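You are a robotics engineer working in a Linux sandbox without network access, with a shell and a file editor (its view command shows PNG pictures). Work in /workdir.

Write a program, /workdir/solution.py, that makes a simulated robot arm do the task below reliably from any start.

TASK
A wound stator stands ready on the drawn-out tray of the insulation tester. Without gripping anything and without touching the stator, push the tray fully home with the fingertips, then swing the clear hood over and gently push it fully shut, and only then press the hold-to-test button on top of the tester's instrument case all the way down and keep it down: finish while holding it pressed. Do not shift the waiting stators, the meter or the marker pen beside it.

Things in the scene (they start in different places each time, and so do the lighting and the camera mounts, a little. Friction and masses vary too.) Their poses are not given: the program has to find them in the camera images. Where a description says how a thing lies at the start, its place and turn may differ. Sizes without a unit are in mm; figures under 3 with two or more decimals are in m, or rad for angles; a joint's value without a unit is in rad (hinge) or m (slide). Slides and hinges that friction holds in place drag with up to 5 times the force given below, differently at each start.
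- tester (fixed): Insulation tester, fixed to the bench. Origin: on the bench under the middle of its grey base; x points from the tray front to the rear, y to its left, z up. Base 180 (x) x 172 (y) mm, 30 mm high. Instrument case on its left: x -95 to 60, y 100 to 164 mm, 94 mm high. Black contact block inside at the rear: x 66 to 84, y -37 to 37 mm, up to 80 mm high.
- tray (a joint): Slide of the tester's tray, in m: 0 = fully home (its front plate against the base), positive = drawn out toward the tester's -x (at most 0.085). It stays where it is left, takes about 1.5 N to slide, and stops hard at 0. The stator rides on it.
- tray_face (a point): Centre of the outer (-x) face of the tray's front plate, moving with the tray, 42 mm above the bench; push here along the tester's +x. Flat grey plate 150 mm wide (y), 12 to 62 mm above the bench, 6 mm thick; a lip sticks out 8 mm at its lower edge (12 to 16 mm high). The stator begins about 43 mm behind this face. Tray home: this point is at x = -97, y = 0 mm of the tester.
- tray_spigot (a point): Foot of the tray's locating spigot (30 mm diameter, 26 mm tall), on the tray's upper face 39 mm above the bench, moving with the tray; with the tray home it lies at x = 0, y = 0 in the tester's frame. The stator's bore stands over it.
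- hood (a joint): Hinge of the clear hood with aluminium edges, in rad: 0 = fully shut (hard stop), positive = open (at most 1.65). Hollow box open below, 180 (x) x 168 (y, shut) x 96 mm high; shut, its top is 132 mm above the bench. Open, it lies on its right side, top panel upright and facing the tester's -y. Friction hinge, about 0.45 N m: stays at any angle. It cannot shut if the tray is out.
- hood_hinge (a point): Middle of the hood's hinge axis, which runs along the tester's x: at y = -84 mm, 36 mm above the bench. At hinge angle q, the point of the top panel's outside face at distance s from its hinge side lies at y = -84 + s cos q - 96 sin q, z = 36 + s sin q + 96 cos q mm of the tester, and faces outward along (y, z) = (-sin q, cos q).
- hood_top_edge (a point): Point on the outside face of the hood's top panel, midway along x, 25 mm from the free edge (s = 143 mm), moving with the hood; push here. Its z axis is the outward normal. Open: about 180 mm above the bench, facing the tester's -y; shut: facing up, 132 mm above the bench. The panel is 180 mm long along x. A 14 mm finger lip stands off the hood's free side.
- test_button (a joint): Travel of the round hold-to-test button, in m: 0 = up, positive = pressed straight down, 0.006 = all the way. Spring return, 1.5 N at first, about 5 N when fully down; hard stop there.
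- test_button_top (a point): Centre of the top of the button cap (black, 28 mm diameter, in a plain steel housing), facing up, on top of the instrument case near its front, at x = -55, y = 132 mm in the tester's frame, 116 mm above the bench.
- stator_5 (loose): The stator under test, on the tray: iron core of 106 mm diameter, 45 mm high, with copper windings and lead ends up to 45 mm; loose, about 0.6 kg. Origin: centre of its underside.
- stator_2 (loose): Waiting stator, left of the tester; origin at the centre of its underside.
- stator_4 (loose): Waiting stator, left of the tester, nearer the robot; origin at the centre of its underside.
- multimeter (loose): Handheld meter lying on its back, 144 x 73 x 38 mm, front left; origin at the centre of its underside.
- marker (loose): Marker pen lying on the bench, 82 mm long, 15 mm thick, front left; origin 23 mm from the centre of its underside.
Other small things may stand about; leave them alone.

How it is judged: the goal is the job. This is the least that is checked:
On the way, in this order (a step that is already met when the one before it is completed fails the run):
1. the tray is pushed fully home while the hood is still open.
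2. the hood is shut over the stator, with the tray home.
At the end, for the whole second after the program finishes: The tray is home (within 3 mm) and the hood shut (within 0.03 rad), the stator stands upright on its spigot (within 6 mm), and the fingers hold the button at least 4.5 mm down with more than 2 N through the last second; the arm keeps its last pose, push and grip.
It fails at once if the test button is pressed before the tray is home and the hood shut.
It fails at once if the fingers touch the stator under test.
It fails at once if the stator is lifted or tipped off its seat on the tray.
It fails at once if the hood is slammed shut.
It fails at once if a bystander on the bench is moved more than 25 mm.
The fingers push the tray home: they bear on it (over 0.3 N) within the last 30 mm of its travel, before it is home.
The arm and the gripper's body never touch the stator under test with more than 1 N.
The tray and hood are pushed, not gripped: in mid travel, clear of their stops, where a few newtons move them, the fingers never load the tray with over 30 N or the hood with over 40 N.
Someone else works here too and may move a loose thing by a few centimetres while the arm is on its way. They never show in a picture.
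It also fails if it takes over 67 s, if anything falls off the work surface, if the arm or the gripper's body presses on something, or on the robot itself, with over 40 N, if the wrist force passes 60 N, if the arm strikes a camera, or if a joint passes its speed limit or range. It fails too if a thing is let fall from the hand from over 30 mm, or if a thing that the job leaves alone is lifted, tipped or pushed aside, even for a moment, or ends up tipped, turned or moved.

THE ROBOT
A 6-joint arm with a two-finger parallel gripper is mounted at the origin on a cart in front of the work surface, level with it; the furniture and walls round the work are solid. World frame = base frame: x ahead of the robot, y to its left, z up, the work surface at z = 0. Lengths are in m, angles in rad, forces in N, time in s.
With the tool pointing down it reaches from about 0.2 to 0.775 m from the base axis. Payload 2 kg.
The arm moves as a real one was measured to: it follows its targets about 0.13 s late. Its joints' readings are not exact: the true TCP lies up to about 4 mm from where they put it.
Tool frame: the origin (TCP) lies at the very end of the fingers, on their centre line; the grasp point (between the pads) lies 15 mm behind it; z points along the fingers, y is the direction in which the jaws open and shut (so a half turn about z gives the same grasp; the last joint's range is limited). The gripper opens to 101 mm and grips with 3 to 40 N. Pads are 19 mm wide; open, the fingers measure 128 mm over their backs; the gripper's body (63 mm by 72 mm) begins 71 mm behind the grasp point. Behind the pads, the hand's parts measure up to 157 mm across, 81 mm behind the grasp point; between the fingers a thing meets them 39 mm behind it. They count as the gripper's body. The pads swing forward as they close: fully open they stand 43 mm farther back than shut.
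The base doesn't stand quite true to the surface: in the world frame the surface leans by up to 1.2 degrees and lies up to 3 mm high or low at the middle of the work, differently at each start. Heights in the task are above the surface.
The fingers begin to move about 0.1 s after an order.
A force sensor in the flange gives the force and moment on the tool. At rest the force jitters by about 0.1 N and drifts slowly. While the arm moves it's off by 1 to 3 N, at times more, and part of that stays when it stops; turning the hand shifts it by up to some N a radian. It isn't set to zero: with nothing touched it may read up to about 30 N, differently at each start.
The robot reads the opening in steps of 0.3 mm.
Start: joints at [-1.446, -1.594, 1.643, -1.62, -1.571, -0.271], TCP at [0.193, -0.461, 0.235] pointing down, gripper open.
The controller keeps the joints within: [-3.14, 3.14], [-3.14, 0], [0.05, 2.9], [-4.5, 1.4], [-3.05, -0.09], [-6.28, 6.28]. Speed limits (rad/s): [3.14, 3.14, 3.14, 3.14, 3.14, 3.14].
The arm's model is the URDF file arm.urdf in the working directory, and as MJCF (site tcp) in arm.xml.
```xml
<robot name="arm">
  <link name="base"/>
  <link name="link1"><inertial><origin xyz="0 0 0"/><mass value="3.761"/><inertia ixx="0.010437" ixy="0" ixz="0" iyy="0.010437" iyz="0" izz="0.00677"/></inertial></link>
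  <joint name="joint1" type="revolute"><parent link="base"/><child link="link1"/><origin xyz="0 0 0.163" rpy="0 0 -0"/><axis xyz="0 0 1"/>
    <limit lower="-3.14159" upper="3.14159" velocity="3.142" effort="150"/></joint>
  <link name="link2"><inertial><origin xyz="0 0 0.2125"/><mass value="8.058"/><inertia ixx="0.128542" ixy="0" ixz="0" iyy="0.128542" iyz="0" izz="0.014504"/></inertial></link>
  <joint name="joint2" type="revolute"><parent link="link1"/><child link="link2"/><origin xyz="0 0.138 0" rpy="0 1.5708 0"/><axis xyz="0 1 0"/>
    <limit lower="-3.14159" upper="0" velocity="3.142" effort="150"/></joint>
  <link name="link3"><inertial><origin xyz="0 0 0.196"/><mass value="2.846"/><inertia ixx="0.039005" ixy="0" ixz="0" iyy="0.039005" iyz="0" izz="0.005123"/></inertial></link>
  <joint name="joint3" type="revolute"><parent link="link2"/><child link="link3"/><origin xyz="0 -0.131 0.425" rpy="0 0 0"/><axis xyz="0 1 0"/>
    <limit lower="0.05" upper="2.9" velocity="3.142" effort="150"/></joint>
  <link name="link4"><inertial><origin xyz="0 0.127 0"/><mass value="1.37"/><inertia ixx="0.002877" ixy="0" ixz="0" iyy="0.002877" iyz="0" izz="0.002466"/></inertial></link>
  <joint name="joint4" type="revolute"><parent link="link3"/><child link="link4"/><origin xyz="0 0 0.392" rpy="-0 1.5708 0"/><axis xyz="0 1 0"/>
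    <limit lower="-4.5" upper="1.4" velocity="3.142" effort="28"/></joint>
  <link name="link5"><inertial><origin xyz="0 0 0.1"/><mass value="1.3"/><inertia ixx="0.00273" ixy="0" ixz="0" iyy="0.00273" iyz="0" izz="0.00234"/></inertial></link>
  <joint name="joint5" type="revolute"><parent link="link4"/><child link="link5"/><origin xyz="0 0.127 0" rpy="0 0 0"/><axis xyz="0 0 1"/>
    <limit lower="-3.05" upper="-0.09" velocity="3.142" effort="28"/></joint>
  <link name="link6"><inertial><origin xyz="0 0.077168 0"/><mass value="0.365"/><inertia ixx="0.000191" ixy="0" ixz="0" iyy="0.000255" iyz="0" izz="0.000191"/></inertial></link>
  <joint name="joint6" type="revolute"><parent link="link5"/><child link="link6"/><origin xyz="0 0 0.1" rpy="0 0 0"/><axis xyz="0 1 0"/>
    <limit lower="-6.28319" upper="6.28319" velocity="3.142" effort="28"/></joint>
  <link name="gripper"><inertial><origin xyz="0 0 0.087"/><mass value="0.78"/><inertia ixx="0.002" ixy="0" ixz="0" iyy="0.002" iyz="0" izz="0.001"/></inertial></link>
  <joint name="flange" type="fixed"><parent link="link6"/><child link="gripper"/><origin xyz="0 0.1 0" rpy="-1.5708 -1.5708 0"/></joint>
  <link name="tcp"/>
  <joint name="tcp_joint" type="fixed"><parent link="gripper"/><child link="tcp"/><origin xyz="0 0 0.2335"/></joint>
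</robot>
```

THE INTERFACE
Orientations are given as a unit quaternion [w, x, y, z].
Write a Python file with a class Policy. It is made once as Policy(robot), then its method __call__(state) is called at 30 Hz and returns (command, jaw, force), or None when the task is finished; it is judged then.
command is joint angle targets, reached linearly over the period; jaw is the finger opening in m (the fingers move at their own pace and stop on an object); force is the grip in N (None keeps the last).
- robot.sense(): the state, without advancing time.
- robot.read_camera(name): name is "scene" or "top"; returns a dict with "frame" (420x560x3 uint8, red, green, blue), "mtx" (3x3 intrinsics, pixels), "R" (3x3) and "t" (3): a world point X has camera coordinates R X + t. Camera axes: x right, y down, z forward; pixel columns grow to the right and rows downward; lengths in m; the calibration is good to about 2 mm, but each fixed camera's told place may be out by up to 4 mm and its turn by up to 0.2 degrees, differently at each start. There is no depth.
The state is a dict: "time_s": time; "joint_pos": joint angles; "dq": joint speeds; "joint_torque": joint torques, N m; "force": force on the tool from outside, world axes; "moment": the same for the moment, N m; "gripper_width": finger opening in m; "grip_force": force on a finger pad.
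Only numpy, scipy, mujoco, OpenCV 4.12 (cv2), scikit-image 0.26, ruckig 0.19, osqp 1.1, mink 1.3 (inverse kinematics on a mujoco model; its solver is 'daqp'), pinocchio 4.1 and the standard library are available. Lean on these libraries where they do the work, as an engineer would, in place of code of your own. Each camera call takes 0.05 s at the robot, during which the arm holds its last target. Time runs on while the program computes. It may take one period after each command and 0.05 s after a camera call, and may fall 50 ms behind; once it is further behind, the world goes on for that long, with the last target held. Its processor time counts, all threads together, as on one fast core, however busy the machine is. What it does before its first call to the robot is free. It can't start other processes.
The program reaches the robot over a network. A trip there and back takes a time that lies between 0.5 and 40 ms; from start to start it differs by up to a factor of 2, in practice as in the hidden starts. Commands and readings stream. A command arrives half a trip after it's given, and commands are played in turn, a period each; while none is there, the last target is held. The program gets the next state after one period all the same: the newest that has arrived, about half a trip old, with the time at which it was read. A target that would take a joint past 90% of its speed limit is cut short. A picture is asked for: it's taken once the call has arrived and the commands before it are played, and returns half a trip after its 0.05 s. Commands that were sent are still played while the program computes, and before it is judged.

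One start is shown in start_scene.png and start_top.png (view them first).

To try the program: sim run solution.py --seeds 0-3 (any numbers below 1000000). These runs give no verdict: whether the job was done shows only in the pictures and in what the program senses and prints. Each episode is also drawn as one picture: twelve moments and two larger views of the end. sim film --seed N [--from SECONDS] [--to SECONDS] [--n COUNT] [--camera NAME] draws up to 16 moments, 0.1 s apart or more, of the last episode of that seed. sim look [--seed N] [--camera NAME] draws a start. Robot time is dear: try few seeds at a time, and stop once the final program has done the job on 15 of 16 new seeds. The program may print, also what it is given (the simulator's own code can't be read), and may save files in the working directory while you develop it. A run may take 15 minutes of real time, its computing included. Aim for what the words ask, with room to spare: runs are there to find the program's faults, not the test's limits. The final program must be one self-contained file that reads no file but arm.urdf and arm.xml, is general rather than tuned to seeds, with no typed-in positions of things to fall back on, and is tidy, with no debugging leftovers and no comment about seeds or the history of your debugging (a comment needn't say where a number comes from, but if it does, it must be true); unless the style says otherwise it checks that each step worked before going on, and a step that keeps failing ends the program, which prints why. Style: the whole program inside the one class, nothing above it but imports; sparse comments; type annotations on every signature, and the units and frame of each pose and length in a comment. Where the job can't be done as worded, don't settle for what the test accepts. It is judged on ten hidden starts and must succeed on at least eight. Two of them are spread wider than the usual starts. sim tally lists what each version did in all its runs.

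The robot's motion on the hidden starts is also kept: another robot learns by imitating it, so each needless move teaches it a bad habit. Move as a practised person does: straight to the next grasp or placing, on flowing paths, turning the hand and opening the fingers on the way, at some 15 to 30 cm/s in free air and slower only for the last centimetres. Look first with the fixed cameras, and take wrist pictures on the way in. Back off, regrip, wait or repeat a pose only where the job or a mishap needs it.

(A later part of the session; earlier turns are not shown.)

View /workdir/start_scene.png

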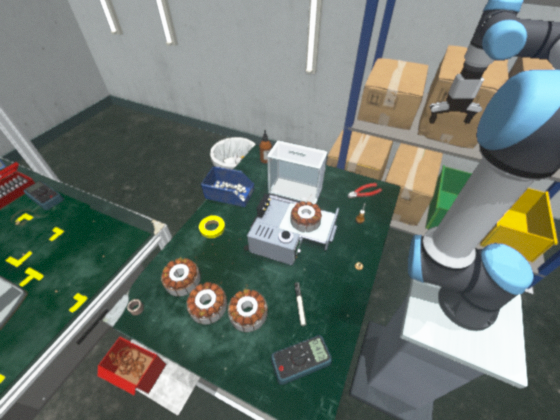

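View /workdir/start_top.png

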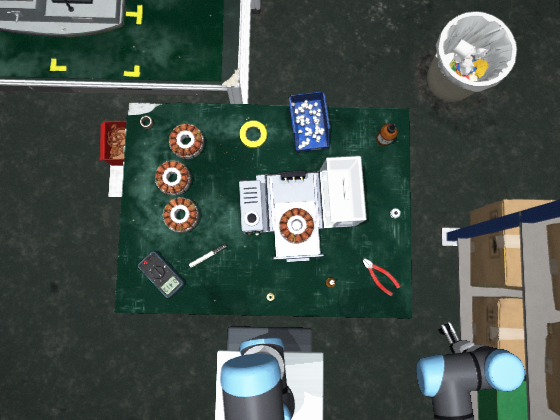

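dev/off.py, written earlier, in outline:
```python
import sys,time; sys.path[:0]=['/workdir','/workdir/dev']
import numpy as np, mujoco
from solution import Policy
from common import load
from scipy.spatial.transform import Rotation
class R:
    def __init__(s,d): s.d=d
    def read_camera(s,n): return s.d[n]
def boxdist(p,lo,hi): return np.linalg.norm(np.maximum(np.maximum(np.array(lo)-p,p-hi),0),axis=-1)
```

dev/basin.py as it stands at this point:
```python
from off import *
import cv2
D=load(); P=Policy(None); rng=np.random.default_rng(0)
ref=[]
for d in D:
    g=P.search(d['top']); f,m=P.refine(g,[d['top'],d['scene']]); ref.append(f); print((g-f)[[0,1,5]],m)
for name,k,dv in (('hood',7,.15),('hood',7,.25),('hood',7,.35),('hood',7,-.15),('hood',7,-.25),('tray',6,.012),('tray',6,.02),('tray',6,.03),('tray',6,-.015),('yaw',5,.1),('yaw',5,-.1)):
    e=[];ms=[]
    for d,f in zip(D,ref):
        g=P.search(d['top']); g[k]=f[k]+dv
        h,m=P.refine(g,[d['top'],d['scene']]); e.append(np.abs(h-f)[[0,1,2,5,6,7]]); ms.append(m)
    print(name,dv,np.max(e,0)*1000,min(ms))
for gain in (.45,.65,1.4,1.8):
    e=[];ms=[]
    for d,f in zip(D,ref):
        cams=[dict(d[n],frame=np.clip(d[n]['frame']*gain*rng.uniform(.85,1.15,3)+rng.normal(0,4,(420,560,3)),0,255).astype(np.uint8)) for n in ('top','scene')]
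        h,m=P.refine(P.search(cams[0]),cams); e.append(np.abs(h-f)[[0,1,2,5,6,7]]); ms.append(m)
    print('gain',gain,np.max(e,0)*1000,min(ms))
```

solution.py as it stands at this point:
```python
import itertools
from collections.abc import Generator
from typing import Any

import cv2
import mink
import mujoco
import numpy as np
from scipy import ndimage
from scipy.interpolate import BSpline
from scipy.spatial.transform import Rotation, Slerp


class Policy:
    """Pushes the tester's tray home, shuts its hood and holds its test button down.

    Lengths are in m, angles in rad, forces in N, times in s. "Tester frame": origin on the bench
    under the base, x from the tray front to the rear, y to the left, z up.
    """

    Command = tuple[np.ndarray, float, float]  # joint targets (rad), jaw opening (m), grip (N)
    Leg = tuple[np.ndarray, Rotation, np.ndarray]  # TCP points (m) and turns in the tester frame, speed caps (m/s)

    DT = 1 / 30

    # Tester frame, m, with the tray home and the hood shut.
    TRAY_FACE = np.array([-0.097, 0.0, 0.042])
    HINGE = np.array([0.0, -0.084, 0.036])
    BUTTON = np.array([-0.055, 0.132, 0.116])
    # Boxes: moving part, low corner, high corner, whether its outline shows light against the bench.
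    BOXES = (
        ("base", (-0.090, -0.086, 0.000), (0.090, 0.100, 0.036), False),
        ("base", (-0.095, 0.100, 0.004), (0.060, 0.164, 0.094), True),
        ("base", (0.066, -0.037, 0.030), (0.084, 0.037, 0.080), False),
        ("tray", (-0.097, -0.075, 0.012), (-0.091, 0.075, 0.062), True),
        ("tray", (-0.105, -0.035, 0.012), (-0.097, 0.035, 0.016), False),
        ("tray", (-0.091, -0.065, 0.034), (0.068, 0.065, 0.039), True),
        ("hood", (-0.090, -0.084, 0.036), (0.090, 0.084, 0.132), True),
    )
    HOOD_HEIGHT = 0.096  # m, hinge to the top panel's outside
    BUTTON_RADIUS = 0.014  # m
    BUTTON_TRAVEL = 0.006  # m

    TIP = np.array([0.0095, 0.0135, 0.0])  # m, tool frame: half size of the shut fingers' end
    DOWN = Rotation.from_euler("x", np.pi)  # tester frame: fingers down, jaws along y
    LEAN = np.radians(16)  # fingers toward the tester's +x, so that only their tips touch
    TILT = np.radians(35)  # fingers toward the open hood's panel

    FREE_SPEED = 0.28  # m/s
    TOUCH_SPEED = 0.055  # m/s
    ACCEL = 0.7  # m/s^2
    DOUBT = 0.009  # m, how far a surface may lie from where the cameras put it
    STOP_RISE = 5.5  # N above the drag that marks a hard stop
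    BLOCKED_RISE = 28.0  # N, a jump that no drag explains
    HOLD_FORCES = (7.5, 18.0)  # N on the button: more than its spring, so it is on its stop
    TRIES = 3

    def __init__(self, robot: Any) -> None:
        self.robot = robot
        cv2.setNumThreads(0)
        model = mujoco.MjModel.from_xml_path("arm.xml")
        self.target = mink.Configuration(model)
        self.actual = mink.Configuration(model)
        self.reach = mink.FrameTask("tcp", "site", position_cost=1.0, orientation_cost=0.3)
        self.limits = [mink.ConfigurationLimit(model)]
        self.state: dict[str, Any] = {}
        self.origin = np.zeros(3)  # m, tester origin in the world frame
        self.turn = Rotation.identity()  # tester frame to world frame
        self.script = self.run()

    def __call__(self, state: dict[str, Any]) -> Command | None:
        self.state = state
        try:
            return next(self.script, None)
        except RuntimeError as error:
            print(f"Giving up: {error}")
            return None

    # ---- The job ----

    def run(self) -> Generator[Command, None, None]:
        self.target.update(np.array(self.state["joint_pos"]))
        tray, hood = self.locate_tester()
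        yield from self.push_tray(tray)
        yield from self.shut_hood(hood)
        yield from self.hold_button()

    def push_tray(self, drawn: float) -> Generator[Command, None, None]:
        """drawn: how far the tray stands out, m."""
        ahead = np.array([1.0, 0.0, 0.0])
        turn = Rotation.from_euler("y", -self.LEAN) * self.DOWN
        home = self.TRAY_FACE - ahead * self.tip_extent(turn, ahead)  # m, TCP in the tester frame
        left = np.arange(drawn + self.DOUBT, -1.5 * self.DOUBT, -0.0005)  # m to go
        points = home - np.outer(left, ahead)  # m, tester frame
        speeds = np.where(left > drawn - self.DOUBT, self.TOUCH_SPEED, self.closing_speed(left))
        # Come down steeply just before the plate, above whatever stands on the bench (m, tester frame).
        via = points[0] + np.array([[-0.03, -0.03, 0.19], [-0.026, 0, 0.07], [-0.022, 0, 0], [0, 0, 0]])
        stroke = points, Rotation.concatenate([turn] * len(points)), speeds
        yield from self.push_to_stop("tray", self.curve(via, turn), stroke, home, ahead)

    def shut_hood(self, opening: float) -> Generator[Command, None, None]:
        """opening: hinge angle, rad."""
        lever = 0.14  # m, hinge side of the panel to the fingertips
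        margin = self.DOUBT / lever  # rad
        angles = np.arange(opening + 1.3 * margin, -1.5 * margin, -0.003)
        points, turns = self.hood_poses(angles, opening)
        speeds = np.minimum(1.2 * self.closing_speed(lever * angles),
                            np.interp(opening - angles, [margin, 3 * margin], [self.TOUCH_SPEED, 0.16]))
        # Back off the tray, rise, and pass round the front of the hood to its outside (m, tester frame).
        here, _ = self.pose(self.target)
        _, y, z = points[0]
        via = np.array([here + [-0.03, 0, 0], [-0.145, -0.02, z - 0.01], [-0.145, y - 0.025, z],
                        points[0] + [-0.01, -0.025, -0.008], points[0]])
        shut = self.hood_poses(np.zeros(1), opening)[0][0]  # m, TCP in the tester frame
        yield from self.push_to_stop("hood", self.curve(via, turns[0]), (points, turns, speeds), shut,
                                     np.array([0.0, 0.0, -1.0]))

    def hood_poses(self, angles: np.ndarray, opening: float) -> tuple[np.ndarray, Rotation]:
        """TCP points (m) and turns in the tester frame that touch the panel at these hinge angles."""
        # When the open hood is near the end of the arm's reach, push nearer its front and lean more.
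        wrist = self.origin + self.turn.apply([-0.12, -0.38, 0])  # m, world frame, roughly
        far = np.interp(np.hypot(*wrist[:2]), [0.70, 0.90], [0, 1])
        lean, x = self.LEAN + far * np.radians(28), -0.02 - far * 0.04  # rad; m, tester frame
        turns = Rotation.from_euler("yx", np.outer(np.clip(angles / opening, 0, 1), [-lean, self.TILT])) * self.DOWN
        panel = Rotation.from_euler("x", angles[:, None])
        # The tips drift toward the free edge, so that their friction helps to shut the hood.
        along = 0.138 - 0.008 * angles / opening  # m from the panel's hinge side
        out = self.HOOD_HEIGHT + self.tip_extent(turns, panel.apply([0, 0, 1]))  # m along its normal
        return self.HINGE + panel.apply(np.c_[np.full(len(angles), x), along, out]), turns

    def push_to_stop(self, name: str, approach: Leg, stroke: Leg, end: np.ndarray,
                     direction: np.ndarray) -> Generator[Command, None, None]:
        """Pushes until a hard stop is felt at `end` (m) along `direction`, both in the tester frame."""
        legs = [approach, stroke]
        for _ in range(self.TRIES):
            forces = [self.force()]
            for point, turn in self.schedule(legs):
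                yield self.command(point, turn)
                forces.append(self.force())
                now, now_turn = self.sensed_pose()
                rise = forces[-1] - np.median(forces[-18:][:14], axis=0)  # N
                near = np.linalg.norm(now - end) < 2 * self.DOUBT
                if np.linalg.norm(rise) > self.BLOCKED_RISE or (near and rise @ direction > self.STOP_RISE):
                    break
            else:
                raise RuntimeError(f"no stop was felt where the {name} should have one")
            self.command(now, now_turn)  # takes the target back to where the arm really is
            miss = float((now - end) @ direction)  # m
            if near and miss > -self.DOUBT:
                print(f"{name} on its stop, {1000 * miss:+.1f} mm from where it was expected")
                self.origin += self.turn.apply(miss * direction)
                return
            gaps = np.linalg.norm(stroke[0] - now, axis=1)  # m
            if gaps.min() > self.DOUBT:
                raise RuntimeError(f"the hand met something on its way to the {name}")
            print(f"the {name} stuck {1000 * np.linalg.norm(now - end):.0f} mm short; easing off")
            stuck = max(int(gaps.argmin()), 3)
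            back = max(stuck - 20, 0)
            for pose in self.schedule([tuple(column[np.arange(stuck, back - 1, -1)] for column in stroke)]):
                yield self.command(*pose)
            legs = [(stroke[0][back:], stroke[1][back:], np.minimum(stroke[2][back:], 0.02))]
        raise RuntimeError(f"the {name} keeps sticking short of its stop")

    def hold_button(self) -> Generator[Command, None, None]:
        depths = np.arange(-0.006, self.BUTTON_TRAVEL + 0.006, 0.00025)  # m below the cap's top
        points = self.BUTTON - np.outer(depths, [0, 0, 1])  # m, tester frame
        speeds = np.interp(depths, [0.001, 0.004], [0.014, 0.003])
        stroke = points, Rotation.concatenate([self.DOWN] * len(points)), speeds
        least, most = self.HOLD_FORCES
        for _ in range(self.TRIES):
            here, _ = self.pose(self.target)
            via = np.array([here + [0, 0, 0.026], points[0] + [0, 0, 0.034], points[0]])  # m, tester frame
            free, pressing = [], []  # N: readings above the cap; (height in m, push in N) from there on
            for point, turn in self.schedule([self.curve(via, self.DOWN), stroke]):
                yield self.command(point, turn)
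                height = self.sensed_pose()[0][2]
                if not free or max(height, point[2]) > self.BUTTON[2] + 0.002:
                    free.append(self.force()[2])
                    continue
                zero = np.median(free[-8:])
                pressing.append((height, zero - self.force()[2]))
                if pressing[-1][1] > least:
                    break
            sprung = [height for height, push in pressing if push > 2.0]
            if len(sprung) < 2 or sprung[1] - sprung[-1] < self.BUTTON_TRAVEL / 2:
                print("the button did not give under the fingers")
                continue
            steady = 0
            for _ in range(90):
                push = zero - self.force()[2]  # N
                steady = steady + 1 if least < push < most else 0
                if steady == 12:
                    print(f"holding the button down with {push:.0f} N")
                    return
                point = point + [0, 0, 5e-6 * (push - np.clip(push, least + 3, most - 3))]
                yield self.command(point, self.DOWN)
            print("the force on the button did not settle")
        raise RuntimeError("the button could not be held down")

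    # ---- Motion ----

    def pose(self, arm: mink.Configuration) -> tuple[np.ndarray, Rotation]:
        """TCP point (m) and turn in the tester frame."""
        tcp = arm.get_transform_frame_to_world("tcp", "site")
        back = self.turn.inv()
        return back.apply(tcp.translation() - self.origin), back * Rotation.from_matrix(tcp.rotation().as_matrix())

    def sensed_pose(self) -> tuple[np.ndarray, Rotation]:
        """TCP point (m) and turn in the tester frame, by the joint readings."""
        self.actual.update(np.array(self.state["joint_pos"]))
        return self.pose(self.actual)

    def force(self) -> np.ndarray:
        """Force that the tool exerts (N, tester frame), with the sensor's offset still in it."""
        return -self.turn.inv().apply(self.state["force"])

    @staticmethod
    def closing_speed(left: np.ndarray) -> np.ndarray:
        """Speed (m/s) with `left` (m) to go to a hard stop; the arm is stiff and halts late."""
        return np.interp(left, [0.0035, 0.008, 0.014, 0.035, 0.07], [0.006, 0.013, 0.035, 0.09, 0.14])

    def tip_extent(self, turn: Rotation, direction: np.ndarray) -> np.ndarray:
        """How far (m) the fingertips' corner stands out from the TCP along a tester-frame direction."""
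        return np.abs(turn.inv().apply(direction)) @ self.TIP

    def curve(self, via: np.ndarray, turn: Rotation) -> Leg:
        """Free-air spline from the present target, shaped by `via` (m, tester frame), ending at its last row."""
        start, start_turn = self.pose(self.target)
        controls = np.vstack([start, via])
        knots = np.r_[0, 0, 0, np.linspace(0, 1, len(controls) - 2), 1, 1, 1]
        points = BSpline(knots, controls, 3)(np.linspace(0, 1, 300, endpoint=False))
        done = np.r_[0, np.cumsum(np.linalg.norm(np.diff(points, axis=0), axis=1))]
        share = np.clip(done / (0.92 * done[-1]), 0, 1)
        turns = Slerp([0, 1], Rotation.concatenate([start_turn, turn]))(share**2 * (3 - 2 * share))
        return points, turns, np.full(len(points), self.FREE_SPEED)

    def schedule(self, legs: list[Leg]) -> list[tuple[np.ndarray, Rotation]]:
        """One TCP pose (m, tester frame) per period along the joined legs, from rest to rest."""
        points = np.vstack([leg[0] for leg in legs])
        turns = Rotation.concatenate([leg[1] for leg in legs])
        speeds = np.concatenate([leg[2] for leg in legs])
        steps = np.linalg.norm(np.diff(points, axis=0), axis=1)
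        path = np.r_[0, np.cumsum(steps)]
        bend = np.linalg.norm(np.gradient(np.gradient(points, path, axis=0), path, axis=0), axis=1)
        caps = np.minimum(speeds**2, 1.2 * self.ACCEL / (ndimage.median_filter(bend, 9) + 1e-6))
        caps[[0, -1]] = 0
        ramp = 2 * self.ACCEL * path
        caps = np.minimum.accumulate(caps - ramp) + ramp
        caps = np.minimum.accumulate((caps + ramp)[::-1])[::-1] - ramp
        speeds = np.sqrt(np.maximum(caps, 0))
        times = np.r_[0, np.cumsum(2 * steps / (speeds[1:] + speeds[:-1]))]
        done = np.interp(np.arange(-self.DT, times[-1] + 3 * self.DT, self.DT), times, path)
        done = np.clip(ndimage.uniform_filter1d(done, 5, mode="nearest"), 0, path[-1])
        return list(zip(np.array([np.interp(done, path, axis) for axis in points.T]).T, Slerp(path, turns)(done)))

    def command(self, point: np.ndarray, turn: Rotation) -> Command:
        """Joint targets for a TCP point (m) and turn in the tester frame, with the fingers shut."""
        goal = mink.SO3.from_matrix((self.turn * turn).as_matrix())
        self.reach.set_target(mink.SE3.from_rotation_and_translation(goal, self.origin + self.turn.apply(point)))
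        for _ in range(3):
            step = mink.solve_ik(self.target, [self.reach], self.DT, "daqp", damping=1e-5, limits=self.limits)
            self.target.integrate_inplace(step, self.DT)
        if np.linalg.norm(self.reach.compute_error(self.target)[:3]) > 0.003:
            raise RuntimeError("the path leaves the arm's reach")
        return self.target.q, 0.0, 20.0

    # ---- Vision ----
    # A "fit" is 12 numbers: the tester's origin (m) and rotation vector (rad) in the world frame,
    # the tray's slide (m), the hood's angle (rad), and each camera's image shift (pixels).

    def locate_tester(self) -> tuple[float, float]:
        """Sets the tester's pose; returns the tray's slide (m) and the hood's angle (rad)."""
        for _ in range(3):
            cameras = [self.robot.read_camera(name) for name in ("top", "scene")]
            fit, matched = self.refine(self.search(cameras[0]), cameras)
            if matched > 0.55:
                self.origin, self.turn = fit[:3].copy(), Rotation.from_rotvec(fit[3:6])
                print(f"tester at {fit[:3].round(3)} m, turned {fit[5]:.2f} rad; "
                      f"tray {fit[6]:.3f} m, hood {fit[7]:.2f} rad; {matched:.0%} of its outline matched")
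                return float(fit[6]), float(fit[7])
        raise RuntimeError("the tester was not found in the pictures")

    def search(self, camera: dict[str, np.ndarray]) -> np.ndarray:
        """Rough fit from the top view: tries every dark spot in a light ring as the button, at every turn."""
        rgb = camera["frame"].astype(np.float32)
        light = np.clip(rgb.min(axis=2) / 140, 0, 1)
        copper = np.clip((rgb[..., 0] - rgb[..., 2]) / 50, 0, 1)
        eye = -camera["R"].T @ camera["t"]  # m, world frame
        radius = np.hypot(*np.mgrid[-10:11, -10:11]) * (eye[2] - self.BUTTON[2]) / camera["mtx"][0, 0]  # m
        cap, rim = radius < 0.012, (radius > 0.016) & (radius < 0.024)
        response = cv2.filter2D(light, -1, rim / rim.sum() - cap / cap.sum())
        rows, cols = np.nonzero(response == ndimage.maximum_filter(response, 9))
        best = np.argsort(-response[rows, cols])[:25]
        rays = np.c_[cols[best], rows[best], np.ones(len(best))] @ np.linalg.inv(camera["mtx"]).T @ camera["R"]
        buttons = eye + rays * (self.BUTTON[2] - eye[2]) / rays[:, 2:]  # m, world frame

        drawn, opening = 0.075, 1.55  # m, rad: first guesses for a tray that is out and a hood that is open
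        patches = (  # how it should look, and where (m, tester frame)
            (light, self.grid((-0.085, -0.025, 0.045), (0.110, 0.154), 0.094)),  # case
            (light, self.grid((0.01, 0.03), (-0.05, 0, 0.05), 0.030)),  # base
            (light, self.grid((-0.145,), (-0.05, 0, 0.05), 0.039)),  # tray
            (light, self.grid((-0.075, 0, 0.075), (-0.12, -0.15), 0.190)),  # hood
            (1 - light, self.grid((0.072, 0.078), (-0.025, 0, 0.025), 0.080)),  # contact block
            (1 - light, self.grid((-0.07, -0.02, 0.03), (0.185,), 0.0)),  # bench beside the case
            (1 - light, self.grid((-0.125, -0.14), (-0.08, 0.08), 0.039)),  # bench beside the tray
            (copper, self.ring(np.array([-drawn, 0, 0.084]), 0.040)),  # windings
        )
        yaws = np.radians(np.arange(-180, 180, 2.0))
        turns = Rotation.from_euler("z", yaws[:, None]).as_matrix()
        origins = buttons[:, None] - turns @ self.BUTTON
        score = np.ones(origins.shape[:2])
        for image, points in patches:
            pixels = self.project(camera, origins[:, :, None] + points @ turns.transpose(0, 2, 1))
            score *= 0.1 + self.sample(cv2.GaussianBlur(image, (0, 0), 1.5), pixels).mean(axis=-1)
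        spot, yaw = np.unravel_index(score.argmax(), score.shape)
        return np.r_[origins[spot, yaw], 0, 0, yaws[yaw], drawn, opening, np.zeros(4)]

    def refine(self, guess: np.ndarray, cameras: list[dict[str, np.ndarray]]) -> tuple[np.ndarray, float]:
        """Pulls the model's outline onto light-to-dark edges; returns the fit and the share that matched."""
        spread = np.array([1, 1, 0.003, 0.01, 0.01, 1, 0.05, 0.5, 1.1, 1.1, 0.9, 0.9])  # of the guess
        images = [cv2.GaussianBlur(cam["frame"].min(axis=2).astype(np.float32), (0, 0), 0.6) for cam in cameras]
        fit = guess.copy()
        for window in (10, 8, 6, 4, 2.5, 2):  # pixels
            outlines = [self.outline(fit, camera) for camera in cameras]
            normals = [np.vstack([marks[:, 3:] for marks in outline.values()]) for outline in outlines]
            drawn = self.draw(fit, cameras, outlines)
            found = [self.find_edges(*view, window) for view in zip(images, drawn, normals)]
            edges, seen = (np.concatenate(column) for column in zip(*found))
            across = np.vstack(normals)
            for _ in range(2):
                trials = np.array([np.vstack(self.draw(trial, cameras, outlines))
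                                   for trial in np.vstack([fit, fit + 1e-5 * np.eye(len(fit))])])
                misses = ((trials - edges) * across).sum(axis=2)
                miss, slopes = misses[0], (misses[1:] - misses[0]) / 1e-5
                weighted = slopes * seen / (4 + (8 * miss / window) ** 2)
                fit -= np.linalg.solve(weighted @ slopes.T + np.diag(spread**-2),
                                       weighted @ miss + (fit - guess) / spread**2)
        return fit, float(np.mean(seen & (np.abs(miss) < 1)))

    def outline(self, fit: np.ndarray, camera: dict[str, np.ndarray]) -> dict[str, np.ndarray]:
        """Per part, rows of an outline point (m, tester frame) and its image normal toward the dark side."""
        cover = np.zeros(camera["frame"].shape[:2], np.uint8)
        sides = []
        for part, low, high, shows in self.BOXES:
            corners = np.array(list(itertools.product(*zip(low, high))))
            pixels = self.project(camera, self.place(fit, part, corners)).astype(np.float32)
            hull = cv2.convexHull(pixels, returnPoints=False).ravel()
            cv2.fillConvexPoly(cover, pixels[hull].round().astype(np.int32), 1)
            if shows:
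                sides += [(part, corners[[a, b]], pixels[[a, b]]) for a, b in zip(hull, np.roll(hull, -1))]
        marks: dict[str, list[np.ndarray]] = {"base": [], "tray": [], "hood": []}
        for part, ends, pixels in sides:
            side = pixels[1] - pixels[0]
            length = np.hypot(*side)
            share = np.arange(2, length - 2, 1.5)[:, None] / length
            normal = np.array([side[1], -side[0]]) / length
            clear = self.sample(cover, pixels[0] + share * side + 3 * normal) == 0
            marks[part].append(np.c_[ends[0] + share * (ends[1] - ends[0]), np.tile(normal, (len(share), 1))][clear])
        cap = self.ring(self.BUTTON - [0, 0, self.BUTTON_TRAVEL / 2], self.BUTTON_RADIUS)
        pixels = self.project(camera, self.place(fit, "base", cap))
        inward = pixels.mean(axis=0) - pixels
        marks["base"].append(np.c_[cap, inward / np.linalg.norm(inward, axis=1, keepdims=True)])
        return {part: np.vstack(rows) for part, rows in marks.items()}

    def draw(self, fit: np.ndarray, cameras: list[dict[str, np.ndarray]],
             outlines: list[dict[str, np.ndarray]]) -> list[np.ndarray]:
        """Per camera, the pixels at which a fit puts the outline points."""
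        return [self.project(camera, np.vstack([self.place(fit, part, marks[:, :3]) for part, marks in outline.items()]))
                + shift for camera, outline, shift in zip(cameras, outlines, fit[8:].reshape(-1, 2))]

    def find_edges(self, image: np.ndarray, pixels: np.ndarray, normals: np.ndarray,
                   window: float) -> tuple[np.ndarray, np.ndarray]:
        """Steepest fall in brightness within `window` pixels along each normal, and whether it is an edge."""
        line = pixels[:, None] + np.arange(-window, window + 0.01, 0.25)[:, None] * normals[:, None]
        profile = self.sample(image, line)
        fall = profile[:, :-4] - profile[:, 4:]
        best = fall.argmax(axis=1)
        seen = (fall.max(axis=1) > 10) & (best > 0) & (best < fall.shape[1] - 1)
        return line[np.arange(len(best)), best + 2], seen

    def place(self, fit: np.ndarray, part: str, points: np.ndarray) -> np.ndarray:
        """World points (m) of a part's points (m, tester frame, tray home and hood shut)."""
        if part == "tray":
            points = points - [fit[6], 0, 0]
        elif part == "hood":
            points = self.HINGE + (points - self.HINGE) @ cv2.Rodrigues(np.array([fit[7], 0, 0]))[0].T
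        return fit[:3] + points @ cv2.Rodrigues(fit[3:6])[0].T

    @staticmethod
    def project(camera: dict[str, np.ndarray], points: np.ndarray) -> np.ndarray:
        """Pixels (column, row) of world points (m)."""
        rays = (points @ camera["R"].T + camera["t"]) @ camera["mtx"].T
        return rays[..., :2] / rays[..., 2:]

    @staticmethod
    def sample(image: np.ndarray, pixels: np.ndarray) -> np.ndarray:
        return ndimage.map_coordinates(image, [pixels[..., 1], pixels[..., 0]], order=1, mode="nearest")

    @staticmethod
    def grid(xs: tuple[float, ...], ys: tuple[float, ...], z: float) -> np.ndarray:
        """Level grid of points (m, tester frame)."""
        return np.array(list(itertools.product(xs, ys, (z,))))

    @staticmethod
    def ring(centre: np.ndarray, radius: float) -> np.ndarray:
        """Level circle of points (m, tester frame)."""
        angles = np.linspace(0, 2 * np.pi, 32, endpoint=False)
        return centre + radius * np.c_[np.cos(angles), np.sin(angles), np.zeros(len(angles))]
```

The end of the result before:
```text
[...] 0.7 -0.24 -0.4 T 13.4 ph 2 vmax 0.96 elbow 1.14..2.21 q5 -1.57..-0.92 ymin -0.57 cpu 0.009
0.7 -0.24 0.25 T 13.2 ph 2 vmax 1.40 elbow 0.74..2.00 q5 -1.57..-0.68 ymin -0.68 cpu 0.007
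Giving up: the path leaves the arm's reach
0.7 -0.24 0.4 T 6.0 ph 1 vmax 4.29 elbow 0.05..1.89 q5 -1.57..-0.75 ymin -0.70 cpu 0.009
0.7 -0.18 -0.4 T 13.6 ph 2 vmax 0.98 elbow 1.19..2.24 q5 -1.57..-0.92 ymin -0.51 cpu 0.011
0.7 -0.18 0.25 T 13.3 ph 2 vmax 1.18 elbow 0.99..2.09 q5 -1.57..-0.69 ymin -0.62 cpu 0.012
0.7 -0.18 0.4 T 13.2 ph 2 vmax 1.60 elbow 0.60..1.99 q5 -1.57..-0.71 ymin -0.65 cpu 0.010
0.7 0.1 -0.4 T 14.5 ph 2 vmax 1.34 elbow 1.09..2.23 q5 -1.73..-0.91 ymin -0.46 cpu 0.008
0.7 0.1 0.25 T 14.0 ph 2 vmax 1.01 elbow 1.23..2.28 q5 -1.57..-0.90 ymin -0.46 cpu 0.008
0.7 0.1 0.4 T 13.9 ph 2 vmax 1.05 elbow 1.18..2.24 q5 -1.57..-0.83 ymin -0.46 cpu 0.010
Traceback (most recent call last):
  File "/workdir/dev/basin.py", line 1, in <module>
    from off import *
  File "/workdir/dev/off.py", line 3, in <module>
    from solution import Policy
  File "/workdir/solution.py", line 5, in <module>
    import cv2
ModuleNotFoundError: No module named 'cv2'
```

```bash
cd /workdir; OPENBLAS_NUM_THREADS=1 python dev/basin.py
```

```text
[-0.001 -0.002 -0.038] 0.8916155419222904
[-0.004  0.    -0.018] 0.8606060606060606
[ 0.006 -0.005  0.025] 0.8577235772357723
[-0.007 -0.007 -0.043] 0.8755186721991701
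[-0.011 -0.004 -0.068] 0.8610526315789474
[-0.008 -0.001 -0.037] 0.8703703703703703
[-0.001 -0.002 -0.013] 0.8526970954356846
[ 0.003 -0.001 -0.004] 0.8585858585858586
[-0.002 -0.001 -0.037] 0.8251028806584362
[-0.009 -0.003 -0.043] 0.8430962343096234
[ 0.002  0.001 -0.001] 0.9010752688172043
[-0.003 -0.001 -0.014] 0.8547717842323651
[0.002 0.002 0.018] 0.8256513026052105
[ 0.005 -0.002  0.012] 0.8806584362139918
[-0.003  0.001 -0.009] 0.8548387096774194
[-0.006 -0.001 -0.054] 0.8987341772151899
hood 0.15 [0.038 0.084 0.046 0.245 0.33  0.404] 0.8266129032258065
hood 0.25 [  2.229   0.521   1.319  12.077   2.195 462.073] 0.5392156862745098
hood 0.35 [  1.76    0.515   1.298  10.189   1.808 471.911] 0.5352941176470588
hood -0.15 [0.059 0.039 0.064 0.357 0.304 0.454] 0.8249496981891348
hood -0.25 [0.045 0.043 0.037 0.313 0.334 0.347] 0.826
tray 0.012 [0.056 0.04  0.046 0.365 0.812 0.398] 0.8288659793814434
tray 0.02 [0.04  0.046 0.033 0.362 0.807 0.428] 0.8286290322580645
tray 0.03 [0.057 0.063 0.047 0.34  1.424 0.317] 0.8353909465020576
tray -0.015 [0.048 0.071 0.04  0.282 0.198 0.28 ] 0.8326446280991735
yaw 0.1 [0.049 0.066 0.037 0.326 0.737 0.333] 0.8264462809917356
yaw -0.1 [0.052 0.044 0.033 0.262 0.396 0.364] 0.8309278350515464
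gain 0.45 [0.439 1.262 0.472 0.954 1.179 4.359] 0.7195121951219512
gain 0.65 [0.235 0.691 0.389 1.112 0.75  2.71 ] 0.7608247422680412
gain 1.4 [ 424.964  700.187    1.931 2203.506   12.315  633.543] 0.09069767441860466
gain 1.8 [ 194.618  670.581    2.068 2051.72    20.333  254.178] 0.1421188630490956
```

```bash
cd /workdir; python - <<'E'
s=open('solution.py').read()
s=s.replace('''        for _ in range(3):
            cameras = [self.robot.read_camera(name) for name in ("top", "scene")]
            fit, matched = self.refine(self.search(cameras[0]), cameras)
            if matched > 0.55:''','''        for opening in (1.48, 1.25, 1.6, 1.0):  # rad, first guesses
            cameras = [self.robot.read_camera(name) for name in ("top", "scene")]
            fit, matched = self.refine(self.search(cameras[0], opening), cameras)
            if matched > 0.65:''')
s=s.replace('def search(self, camera: dict[str, np.ndarray]) ->','def search(self, camera: dict[str, np.ndarray], opening: float) ->')
s=s.replace('''        drawn, opening = 0.075, 1.55  # m, rad: first guesses for a tray that is out and a hood that is open
''','''        drawn = 0.072  # m, first guess for a tray that is out
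''')
s=s.replace('''        light = np.clip(rgb.min(axis=2) / 140, 0, 1)
        copper = np.clip((rgb[..., 0] - rgb[..., 2]) / 50, 0, 1)
''','''        grey = rgb.min(axis=2)
        dark, bright = np.percentile(grey, [50, 97])
        light = np.clip((grey - dark) / (0.8 * bright - dark), 0, 1)
        copper = np.clip(4 * (rgb[..., 0] - rgb[..., 2]) / (rgb[..., 0] + 30), 0, 1)
''')
s=s.replace("[:25]","[:60]").replace("radius < 0.012, (radius > 0.016) & (radius < 0.024)","radius < 0.011, (radius > 0.016) & (radius < 0.022)")
open('solution.py','w').write(s)
E
sed -i "s/search(d\['top'\])/search(d['top'],1.48)/; s/search(cams\[0\])/search(cams[0],1.48)/" dev/basin.py dev/off.py
sed -i "s/(('hood',7,.15).*:/(('hood',7,.18),):/; s/print('gain',gain,/print('gain',gain,np.sum(np.array(ms)<.65),/" dev/basin.py
OPENBLAS_NUM_THREADS=1 python dev/basin.py
```

```text
[-0.001 -0.002 -0.038] 0.893223819301848
[-0.004  0.    -0.018] 0.8606060606060606
[ 0.001 -0.003 -0.01 ] 0.8502024291497976
[-0.003 -0.005 -0.008] 0.875
[-0.006 -0.002 -0.033] 0.8613445378151261
[-0.005 -0.001 -0.037] 0.8711018711018711
[-0.006 -0.003 -0.047] 0.8526970954356846
[ 0.003 -0.001 -0.004] 0.8571428571428571
[ 0.    -0.001 -0.037] 0.8251028806584362
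[-0.006 -0.003 -0.043] 0.8469601677148847
[-0.003 -0.    -0.036] 0.9006479481641468
[-0.008 -0.002 -0.049] 0.8568464730290456
[-0.003  0.001 -0.017] 0.8356997971602435
[ 0.003 -0.    -0.023] 0.8801652892561983
[-0.003 -0.002 -0.009] 0.8531187122736419
[-0.006 -0.001 -0.054] 0.8966244725738397
hood 0.18 [0.062 0.059 0.035 0.222 0.144 0.445] 0.8289738430583501
gain 0.45 0 [0.407 1.247 0.438 1.139 1.6   4.494] 0.7234927234927235
gain 0.65 0 [0.242 0.69  0.359 0.624 0.857 2.81 ] 0.7603305785123967
gain 1.4 0 [0.411 0.39  1.251 2.055 0.689 6.727] 0.8012422360248447
gain 1.8 1 [275.85  511.594   2.275 490.141  18.701 686.041] 0.13126491646778043
```

```bash
cd /workdir; rm logs/*; cat solution.py dev/log.py > dev/try.py; sim run dev/try.py --seeds 1-4
cat > dev/sum.py <<'E'
import pickle,sys,glob,numpy as np,cv2
sys.path.insert(0,'/workdir')
rows=[]
for f in sorted(glob.glob('/workdir/logs/*.pkl'))[-int(sys.argv[1]):]:
    d=pickle.load(open(f,'rb')); L=d['L']; F=L[:,7:10]-L[:4,7:10].mean(0)
    im=np.full((220,1500,3),255,np.uint8); X=lambda t:(t*90).astype(int); 
    for v in range(-30,31,10): cv2.line(im,(0,110-v*3),(1500,110-v*3),(220,220,220))
    for t in range(17): cv2.line(im,(t*90,0),(t*90,220),(220,220,220))
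    for y,c in ((F[:,0],(0,0,255)),(F[:,1],(0,160,0)),(F[:,2],(255,0,0)),(2*L[:,11],(0,0,0))):
        cv2.polylines(im,[np.c_[X(L[:,0]),(110-3*y).astype(int)]],False,c)
    cv2.putText(im,f[-12:],(5,15),0,.5,(0,0,0)); rows.append(im)
    c=L[L[:,11]>.3]; tr=c[c[:,3]<.06]; ho=c[(c[:,3]>.125)]; bu=c[(c[:,3]>.09)&(c[:,3]<.125)]
    print(f[-12:],'tray travel %.1f (seen %.1f)'%(np.ptp(tr[:,1])*1e3,d['r'][0]*1e3),'hood z %.1f'%(ho[:,3].min()*1e3),'button %.1f..%.1f'%(bu[0,3]*1e3,bu[-1,3]*1e3),'pad max',[round(2*x[:,11].max()) for x in (tr,ho,bu)])
cv2.imwrite('/tmp/f.png',np.vstack(rows))
E
python dev/sum.py 4
```

View /tmp/f.png

```text
seed 1: ran (16.15 s, 0.43 s of it while the program computed)
  peaks (forces smoothed over 0.04 s; joint_speed as a share of its limit): {'wrist_N': 15.15, 'joint_speed': 0.4}
  printed:
    tester at [ 0.601 -0.011  0.   ] m, turned 0.23 rad; tray 0.080 m, hood 1.50 rad; 86% of its outline matched
    tray on its stop, -0.6 mm from where it was expected
    hood on its stop, +2.8 mm from where it was expected
    holding the button down with 12 N
    /workdir/logs/1799216376_1473.pkl
seed 2: ran (16.36 s, 0.39 s of it while the program computed)
  peaks (forces smoothed over 0.04 s; joint_speed as a share of its limit): {'wrist_N': 21.1, 'joint_speed': 0.38}
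  printed:
    tester at [ 0.636  0.005 -0.001] m, turned -0.20 rad; tray 0.079 m, hood 1.59 rad; 85% of its outline matched
    tray on its stop, +0.2 mm from where it was expected
    hood on its stop, +0.7 mm from where it was expected
    holding the button down with 12 N
    /workdir/logs/1799216374_1471.pkl
seed 3: ran (16.84 s, 0.48 s of it while the program computed)
  peaks (forces smoothed over 0.04 s; joint_speed as a share of its limit): {'wrist_N': 19.81, 'joint_speed': 0.37}
  printed:
    tester at [0.633 0.019 0.   ] m, turned 0.04 rad; tray 0.075 m, hood 1.50 rad; 88% of its outline matched
    tray on its stop, +0.7 mm from where it was expected
    hood on its stop, +3.1 mm from where it was expected
    holding the button down with 12 N
    /workdir/logs/1799216375_1475.pkl
seed 4: ran (16.69 s, 0.42 s of it while the program computed)
  peaks (forces smoothed over 0.04 s; joint_speed as a share of its limit): {'wrist_N': 20.69, 'joint_speed': 0.37}
  printed:
    tester at [ 0.595 -0.125  0.002] m, turned -0.21 rad; tray 0.079 m, hood 1.48 rad; 87% of its outline matched
    tray on its stop, +3.4 mm from where it was expected
    hood on its stop, +1.2 mm from where it was expected
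    holding the button down with 12 N
    /workdir/logs/1799216377_1472.pkl
seed 1 drawn, picture: /workdir/pics/film_21_1.png
seed 2 drawn, picture: /workdir/pics/film_21_2.png
seed 3 drawn, picture: /workdir/pics/film_21_3.png
seed 4 drawn, picture: /workdir/pics/film_21_4.png
4 run
374_1471.pkl tray travel 80.1 (seen 78.6) hood z 131.3 button 116.5..110.2 pad max [18, 13, 12]
375_1475.pkl tray travel 78.2 (seen 75.4) hood z 128.8 button 113.2..107.2 pad max [17, 10, 12]
376_1473.pkl tray travel 79.0 (seen 79.6) hood z 129.1 button 113.8..108.0 pad max [16, 12, 13]
377_1472.pkl tray travel 80.0 (seen 78.9) hood z 130.7 button 115.1..109.1 pad max [20, 13, 13]
```

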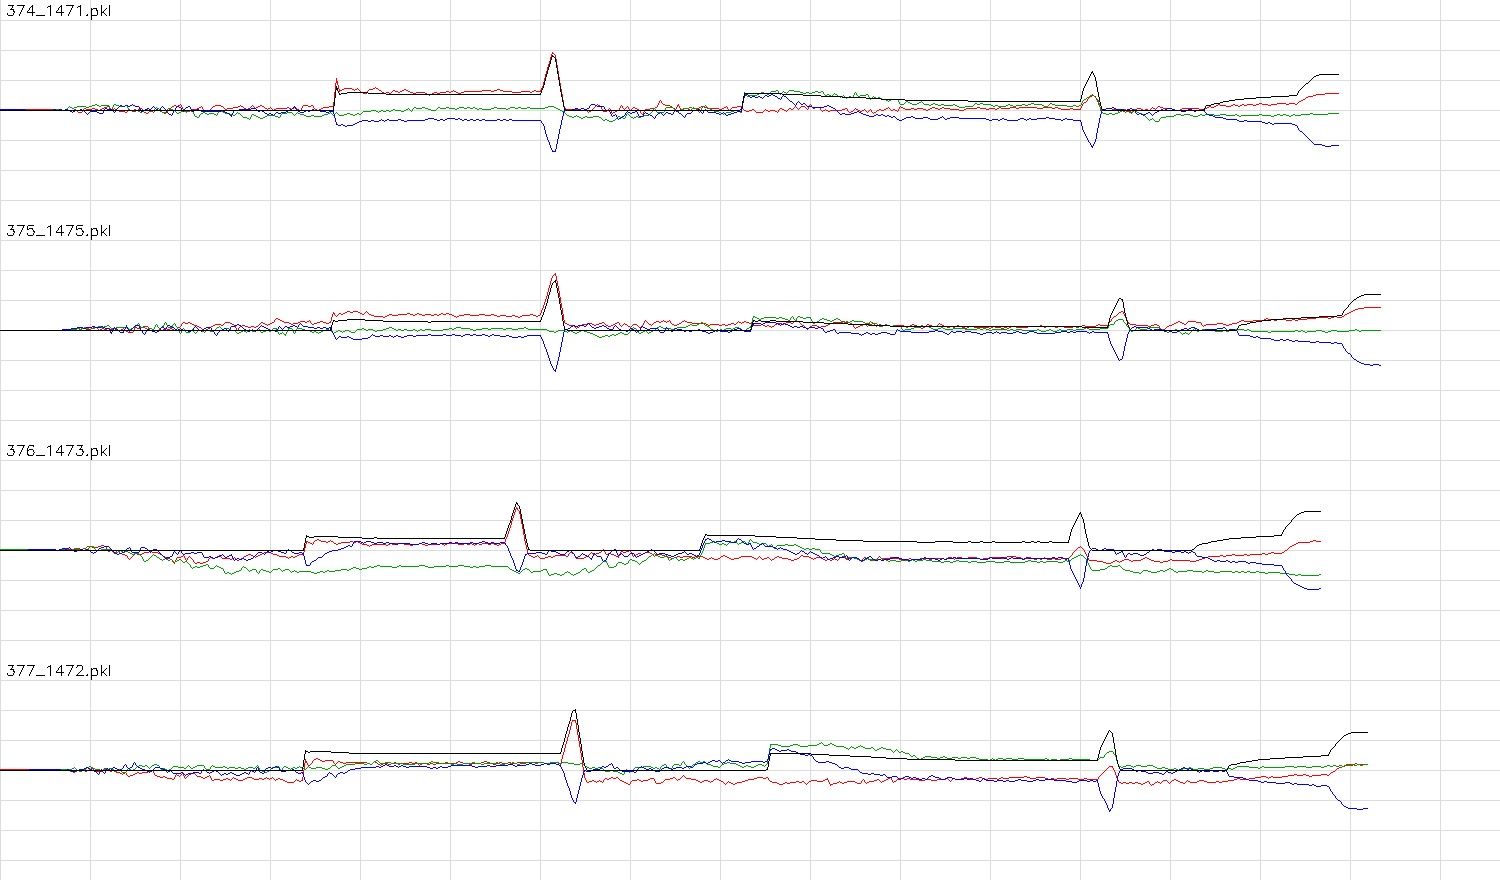

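```bash
cd /workdir; python - <<'E'
s=open('solution.py').read()
s=s.replace("HOLD_FORCES = (7.5, 18.0)","HOLD_FORCES = (8.5, 20.0)")
a=s.index('            free, pressing = '); b=s.index('            steady = 0')
s=s[:a]+'''            free, sprung = [], []  # N, readings above the cap; m, TCP heights at which the spring was felt
            for point, turn in self.schedule([self.curve(via, self.DOWN), stroke]):
                yield self.command(point, turn)
                height = self.sensed_pose()[0][2]  # m, tester frame
                if not free or max(height, point[2]) > self.BUTTON[2] + 0.002:
                    free.append(self.force()[2])
                zero = np.median(free[-8:])
                push = zero - self.force()[2]  # N
                if push > 1.5:
                    sprung.append(height)
                if push > least:
                    break
            gave = len(sprung) > 0 and sprung[0] - height > self.BUTTON_TRAVEL / 3
            if not gave or height > self.BUTTON[2] - self.BUTTON_TRAVEL / 3:
                print("the button did not go down under the fingers")
                continue
'''+s[b:]
s=s.replace("                push = zero - self.force()[2]  # N\n                steady","                push = zero - self.force()[2]\n                steady")
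open('solution.py','w').write(s)
E
cat > dev/retry.py <<'E'
from off import *
def go(tray_stick,hood_stick,btn_block,wall=False):
    P=Policy(None); o=np.array([.61,-.06,0.]); P.origin=o.copy(); P.locate_tester=lambda:(.078,1.55)
    q=Q0; n=0; st=dict(t=tray_stick,h=hood_stick,b=btn_block); was=dict(t=0,h=0,b=0); vm=0
    def stick(k,on):
        on=on and st[k]>0
        if was[k] and not on: st[k]-=1
        was[k]=on; return on
    while True:
        P.actual.update(q); p=P.actual.data.site_xpos[0]-o; f=np.zeros(3)
        if abs(p[1])<.01 and p[2]<.05:
            f[0]=-max(p[0]+.1061,0)*3e4
            if stick('t',p[0]>-.14): f[0]=-40
        if .03<p[1]<.085:
            f[2]=max(.132-p[2],0)*3e4
            if stick('h',p[2]<.143): f[2]=10
        if p[1]>.11:
            if p[2]<.116: f[2]=1.5+min(.116-p[2],.006)*583+max(.110-p[2],0)*2e4
            if stick('b',p[2]<.116): f[2]=15
        if wall and n>30: f[1]=-40
        c=P({'joint_pos':q,'force':f}); n+=1
        if c is None: break
        vm=max(vm,np.abs(c[0]-q).max()*30); q=c[0]
    print('--- T',n/30,'vmax',vm)
go(1,1,1);go(9,0,0);go(0,9,0);go(0,0,9);go(0,0,0,True)
E
python dev/retry.py
sed 's/far = np.interp(.*/far = 1.0/' solution.py | cat - dev/log.py > dev/far.py; sim run dev/far.py --seeds 0; python dev/sum.py 1
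cat > dev/end.py <<'E'
import pickle,sys,glob,numpy as np,cv2,itertools
sys.path.insert(0,'/workdir')
from solution import Policy
P=Policy(None); T=[]; S=4
for f in sorted(glob.glob('/workdir/logs/*.pkl'))[-int(sys.argv[1]):]:
    d=pickle.load(open(f,'rb')); fit=np.r_[d['o'],d['turn'],0,0]; r=[]
    for n in ('top','scene'):
        cam=d['end'][n]; c=P.project(cam,d['o']+[-.02,0.02,.09]).astype(int)
        im=cv2.resize(cam['frame'][c[1]-45:c[1]+45,c[0]-55:c[0]+55,::-1],None,fx=S,fy=S,interpolation=cv2.INTER_CUBIC)
        for k in (3,6):
            part,lo,hi,_=P.BOXES[k]
            for u in P.project(cam,P.place(fit,part,np.array(list(itertools.product(*zip(lo,hi))))[1::2])):
                cv2.circle(im,tuple(((u-[c[0]-55,c[1]-45]+.5)*S).astype(int)),2,(0,0,255),-1)
        r.append(im)
    T.append(np.hstack(r))
if len(T)%2: T.append(T[0]*0)
cv2.imwrite('/tmp/e.png',np.vstack([np.hstack(T[i:i+2]) for i in range(0,len(T),2)]))
E
python dev/end.py 5
```

View /tmp/e.png

View /tmp/f.png

```text
the tray stuck 32 mm short; easing off
tray on its stop, +0.4 mm from where it was expected
the hood stuck 13 mm short; easing off
hood on its stop, +0.3 mm from where it was expected
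the button did not go down under the fingers
holding the button down with 11 N
--- T 17.033333333333335 vmax 1.2437916492873002
the tray stuck 32 mm short; easing off
the tray stuck 33 mm short; easing off
the tray stuck 33 mm short; easing off
Giving up: the tray keeps sticking short of its stop
--- T 5.533333333333333 vmax 0.9895605452493683
tray on its stop, +0.4 mm from where it was expected
the hood stuck 13 mm short; easing off
the hood stuck 13 mm short; easing off
the hood stuck 13 mm short; easing off
Giving up: the hood keeps sticking short of its stop
--- T 11.933333333333334 vmax 1.243770213320925
tray on its stop, +0.4 mm from where it was expected
hood on its stop, +0.2 mm from where it was expected
the button did not go down under the fingers
the button did not go down under the fingers
the button did not go down under the fingers
Giving up: the button could not be held down
--- T 13.866666666666667 vmax 1.243770213320925
Giving up: the hand met something on its way to the tray
--- T 1.0666666666666667 vmax 0.4619470680741533
seed 0: ran (15.84 s, 0.14 s of it while the program computed)
  peaks (forces smoothed over 0.04 s; joint_speed as a share of its limit): {'wrist_N': 26.56, 'joint_speed': 0.4}
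  printed:
    tester at [ 0.596 -0.177 -0.   ] m, turned -0.24 rad; tray 0.079 m, hood 1.63 rad; 89% of its outline matched
    tray on its stop, +1.7 mm from where it was expected
    hood on its stop, +0.7 mm from where it was expected
    holding the button down with 13 N
    /workdir/logs/1799216504_1572.pkl
seed 0 drawn, picture: /workdir/pics/film_22_0.png
1 run
504_1572.pkl tray travel 80.0 (seen 79.3) hood z 131.3 button 116.2..110.1 pad max [24, 12, 13]
```

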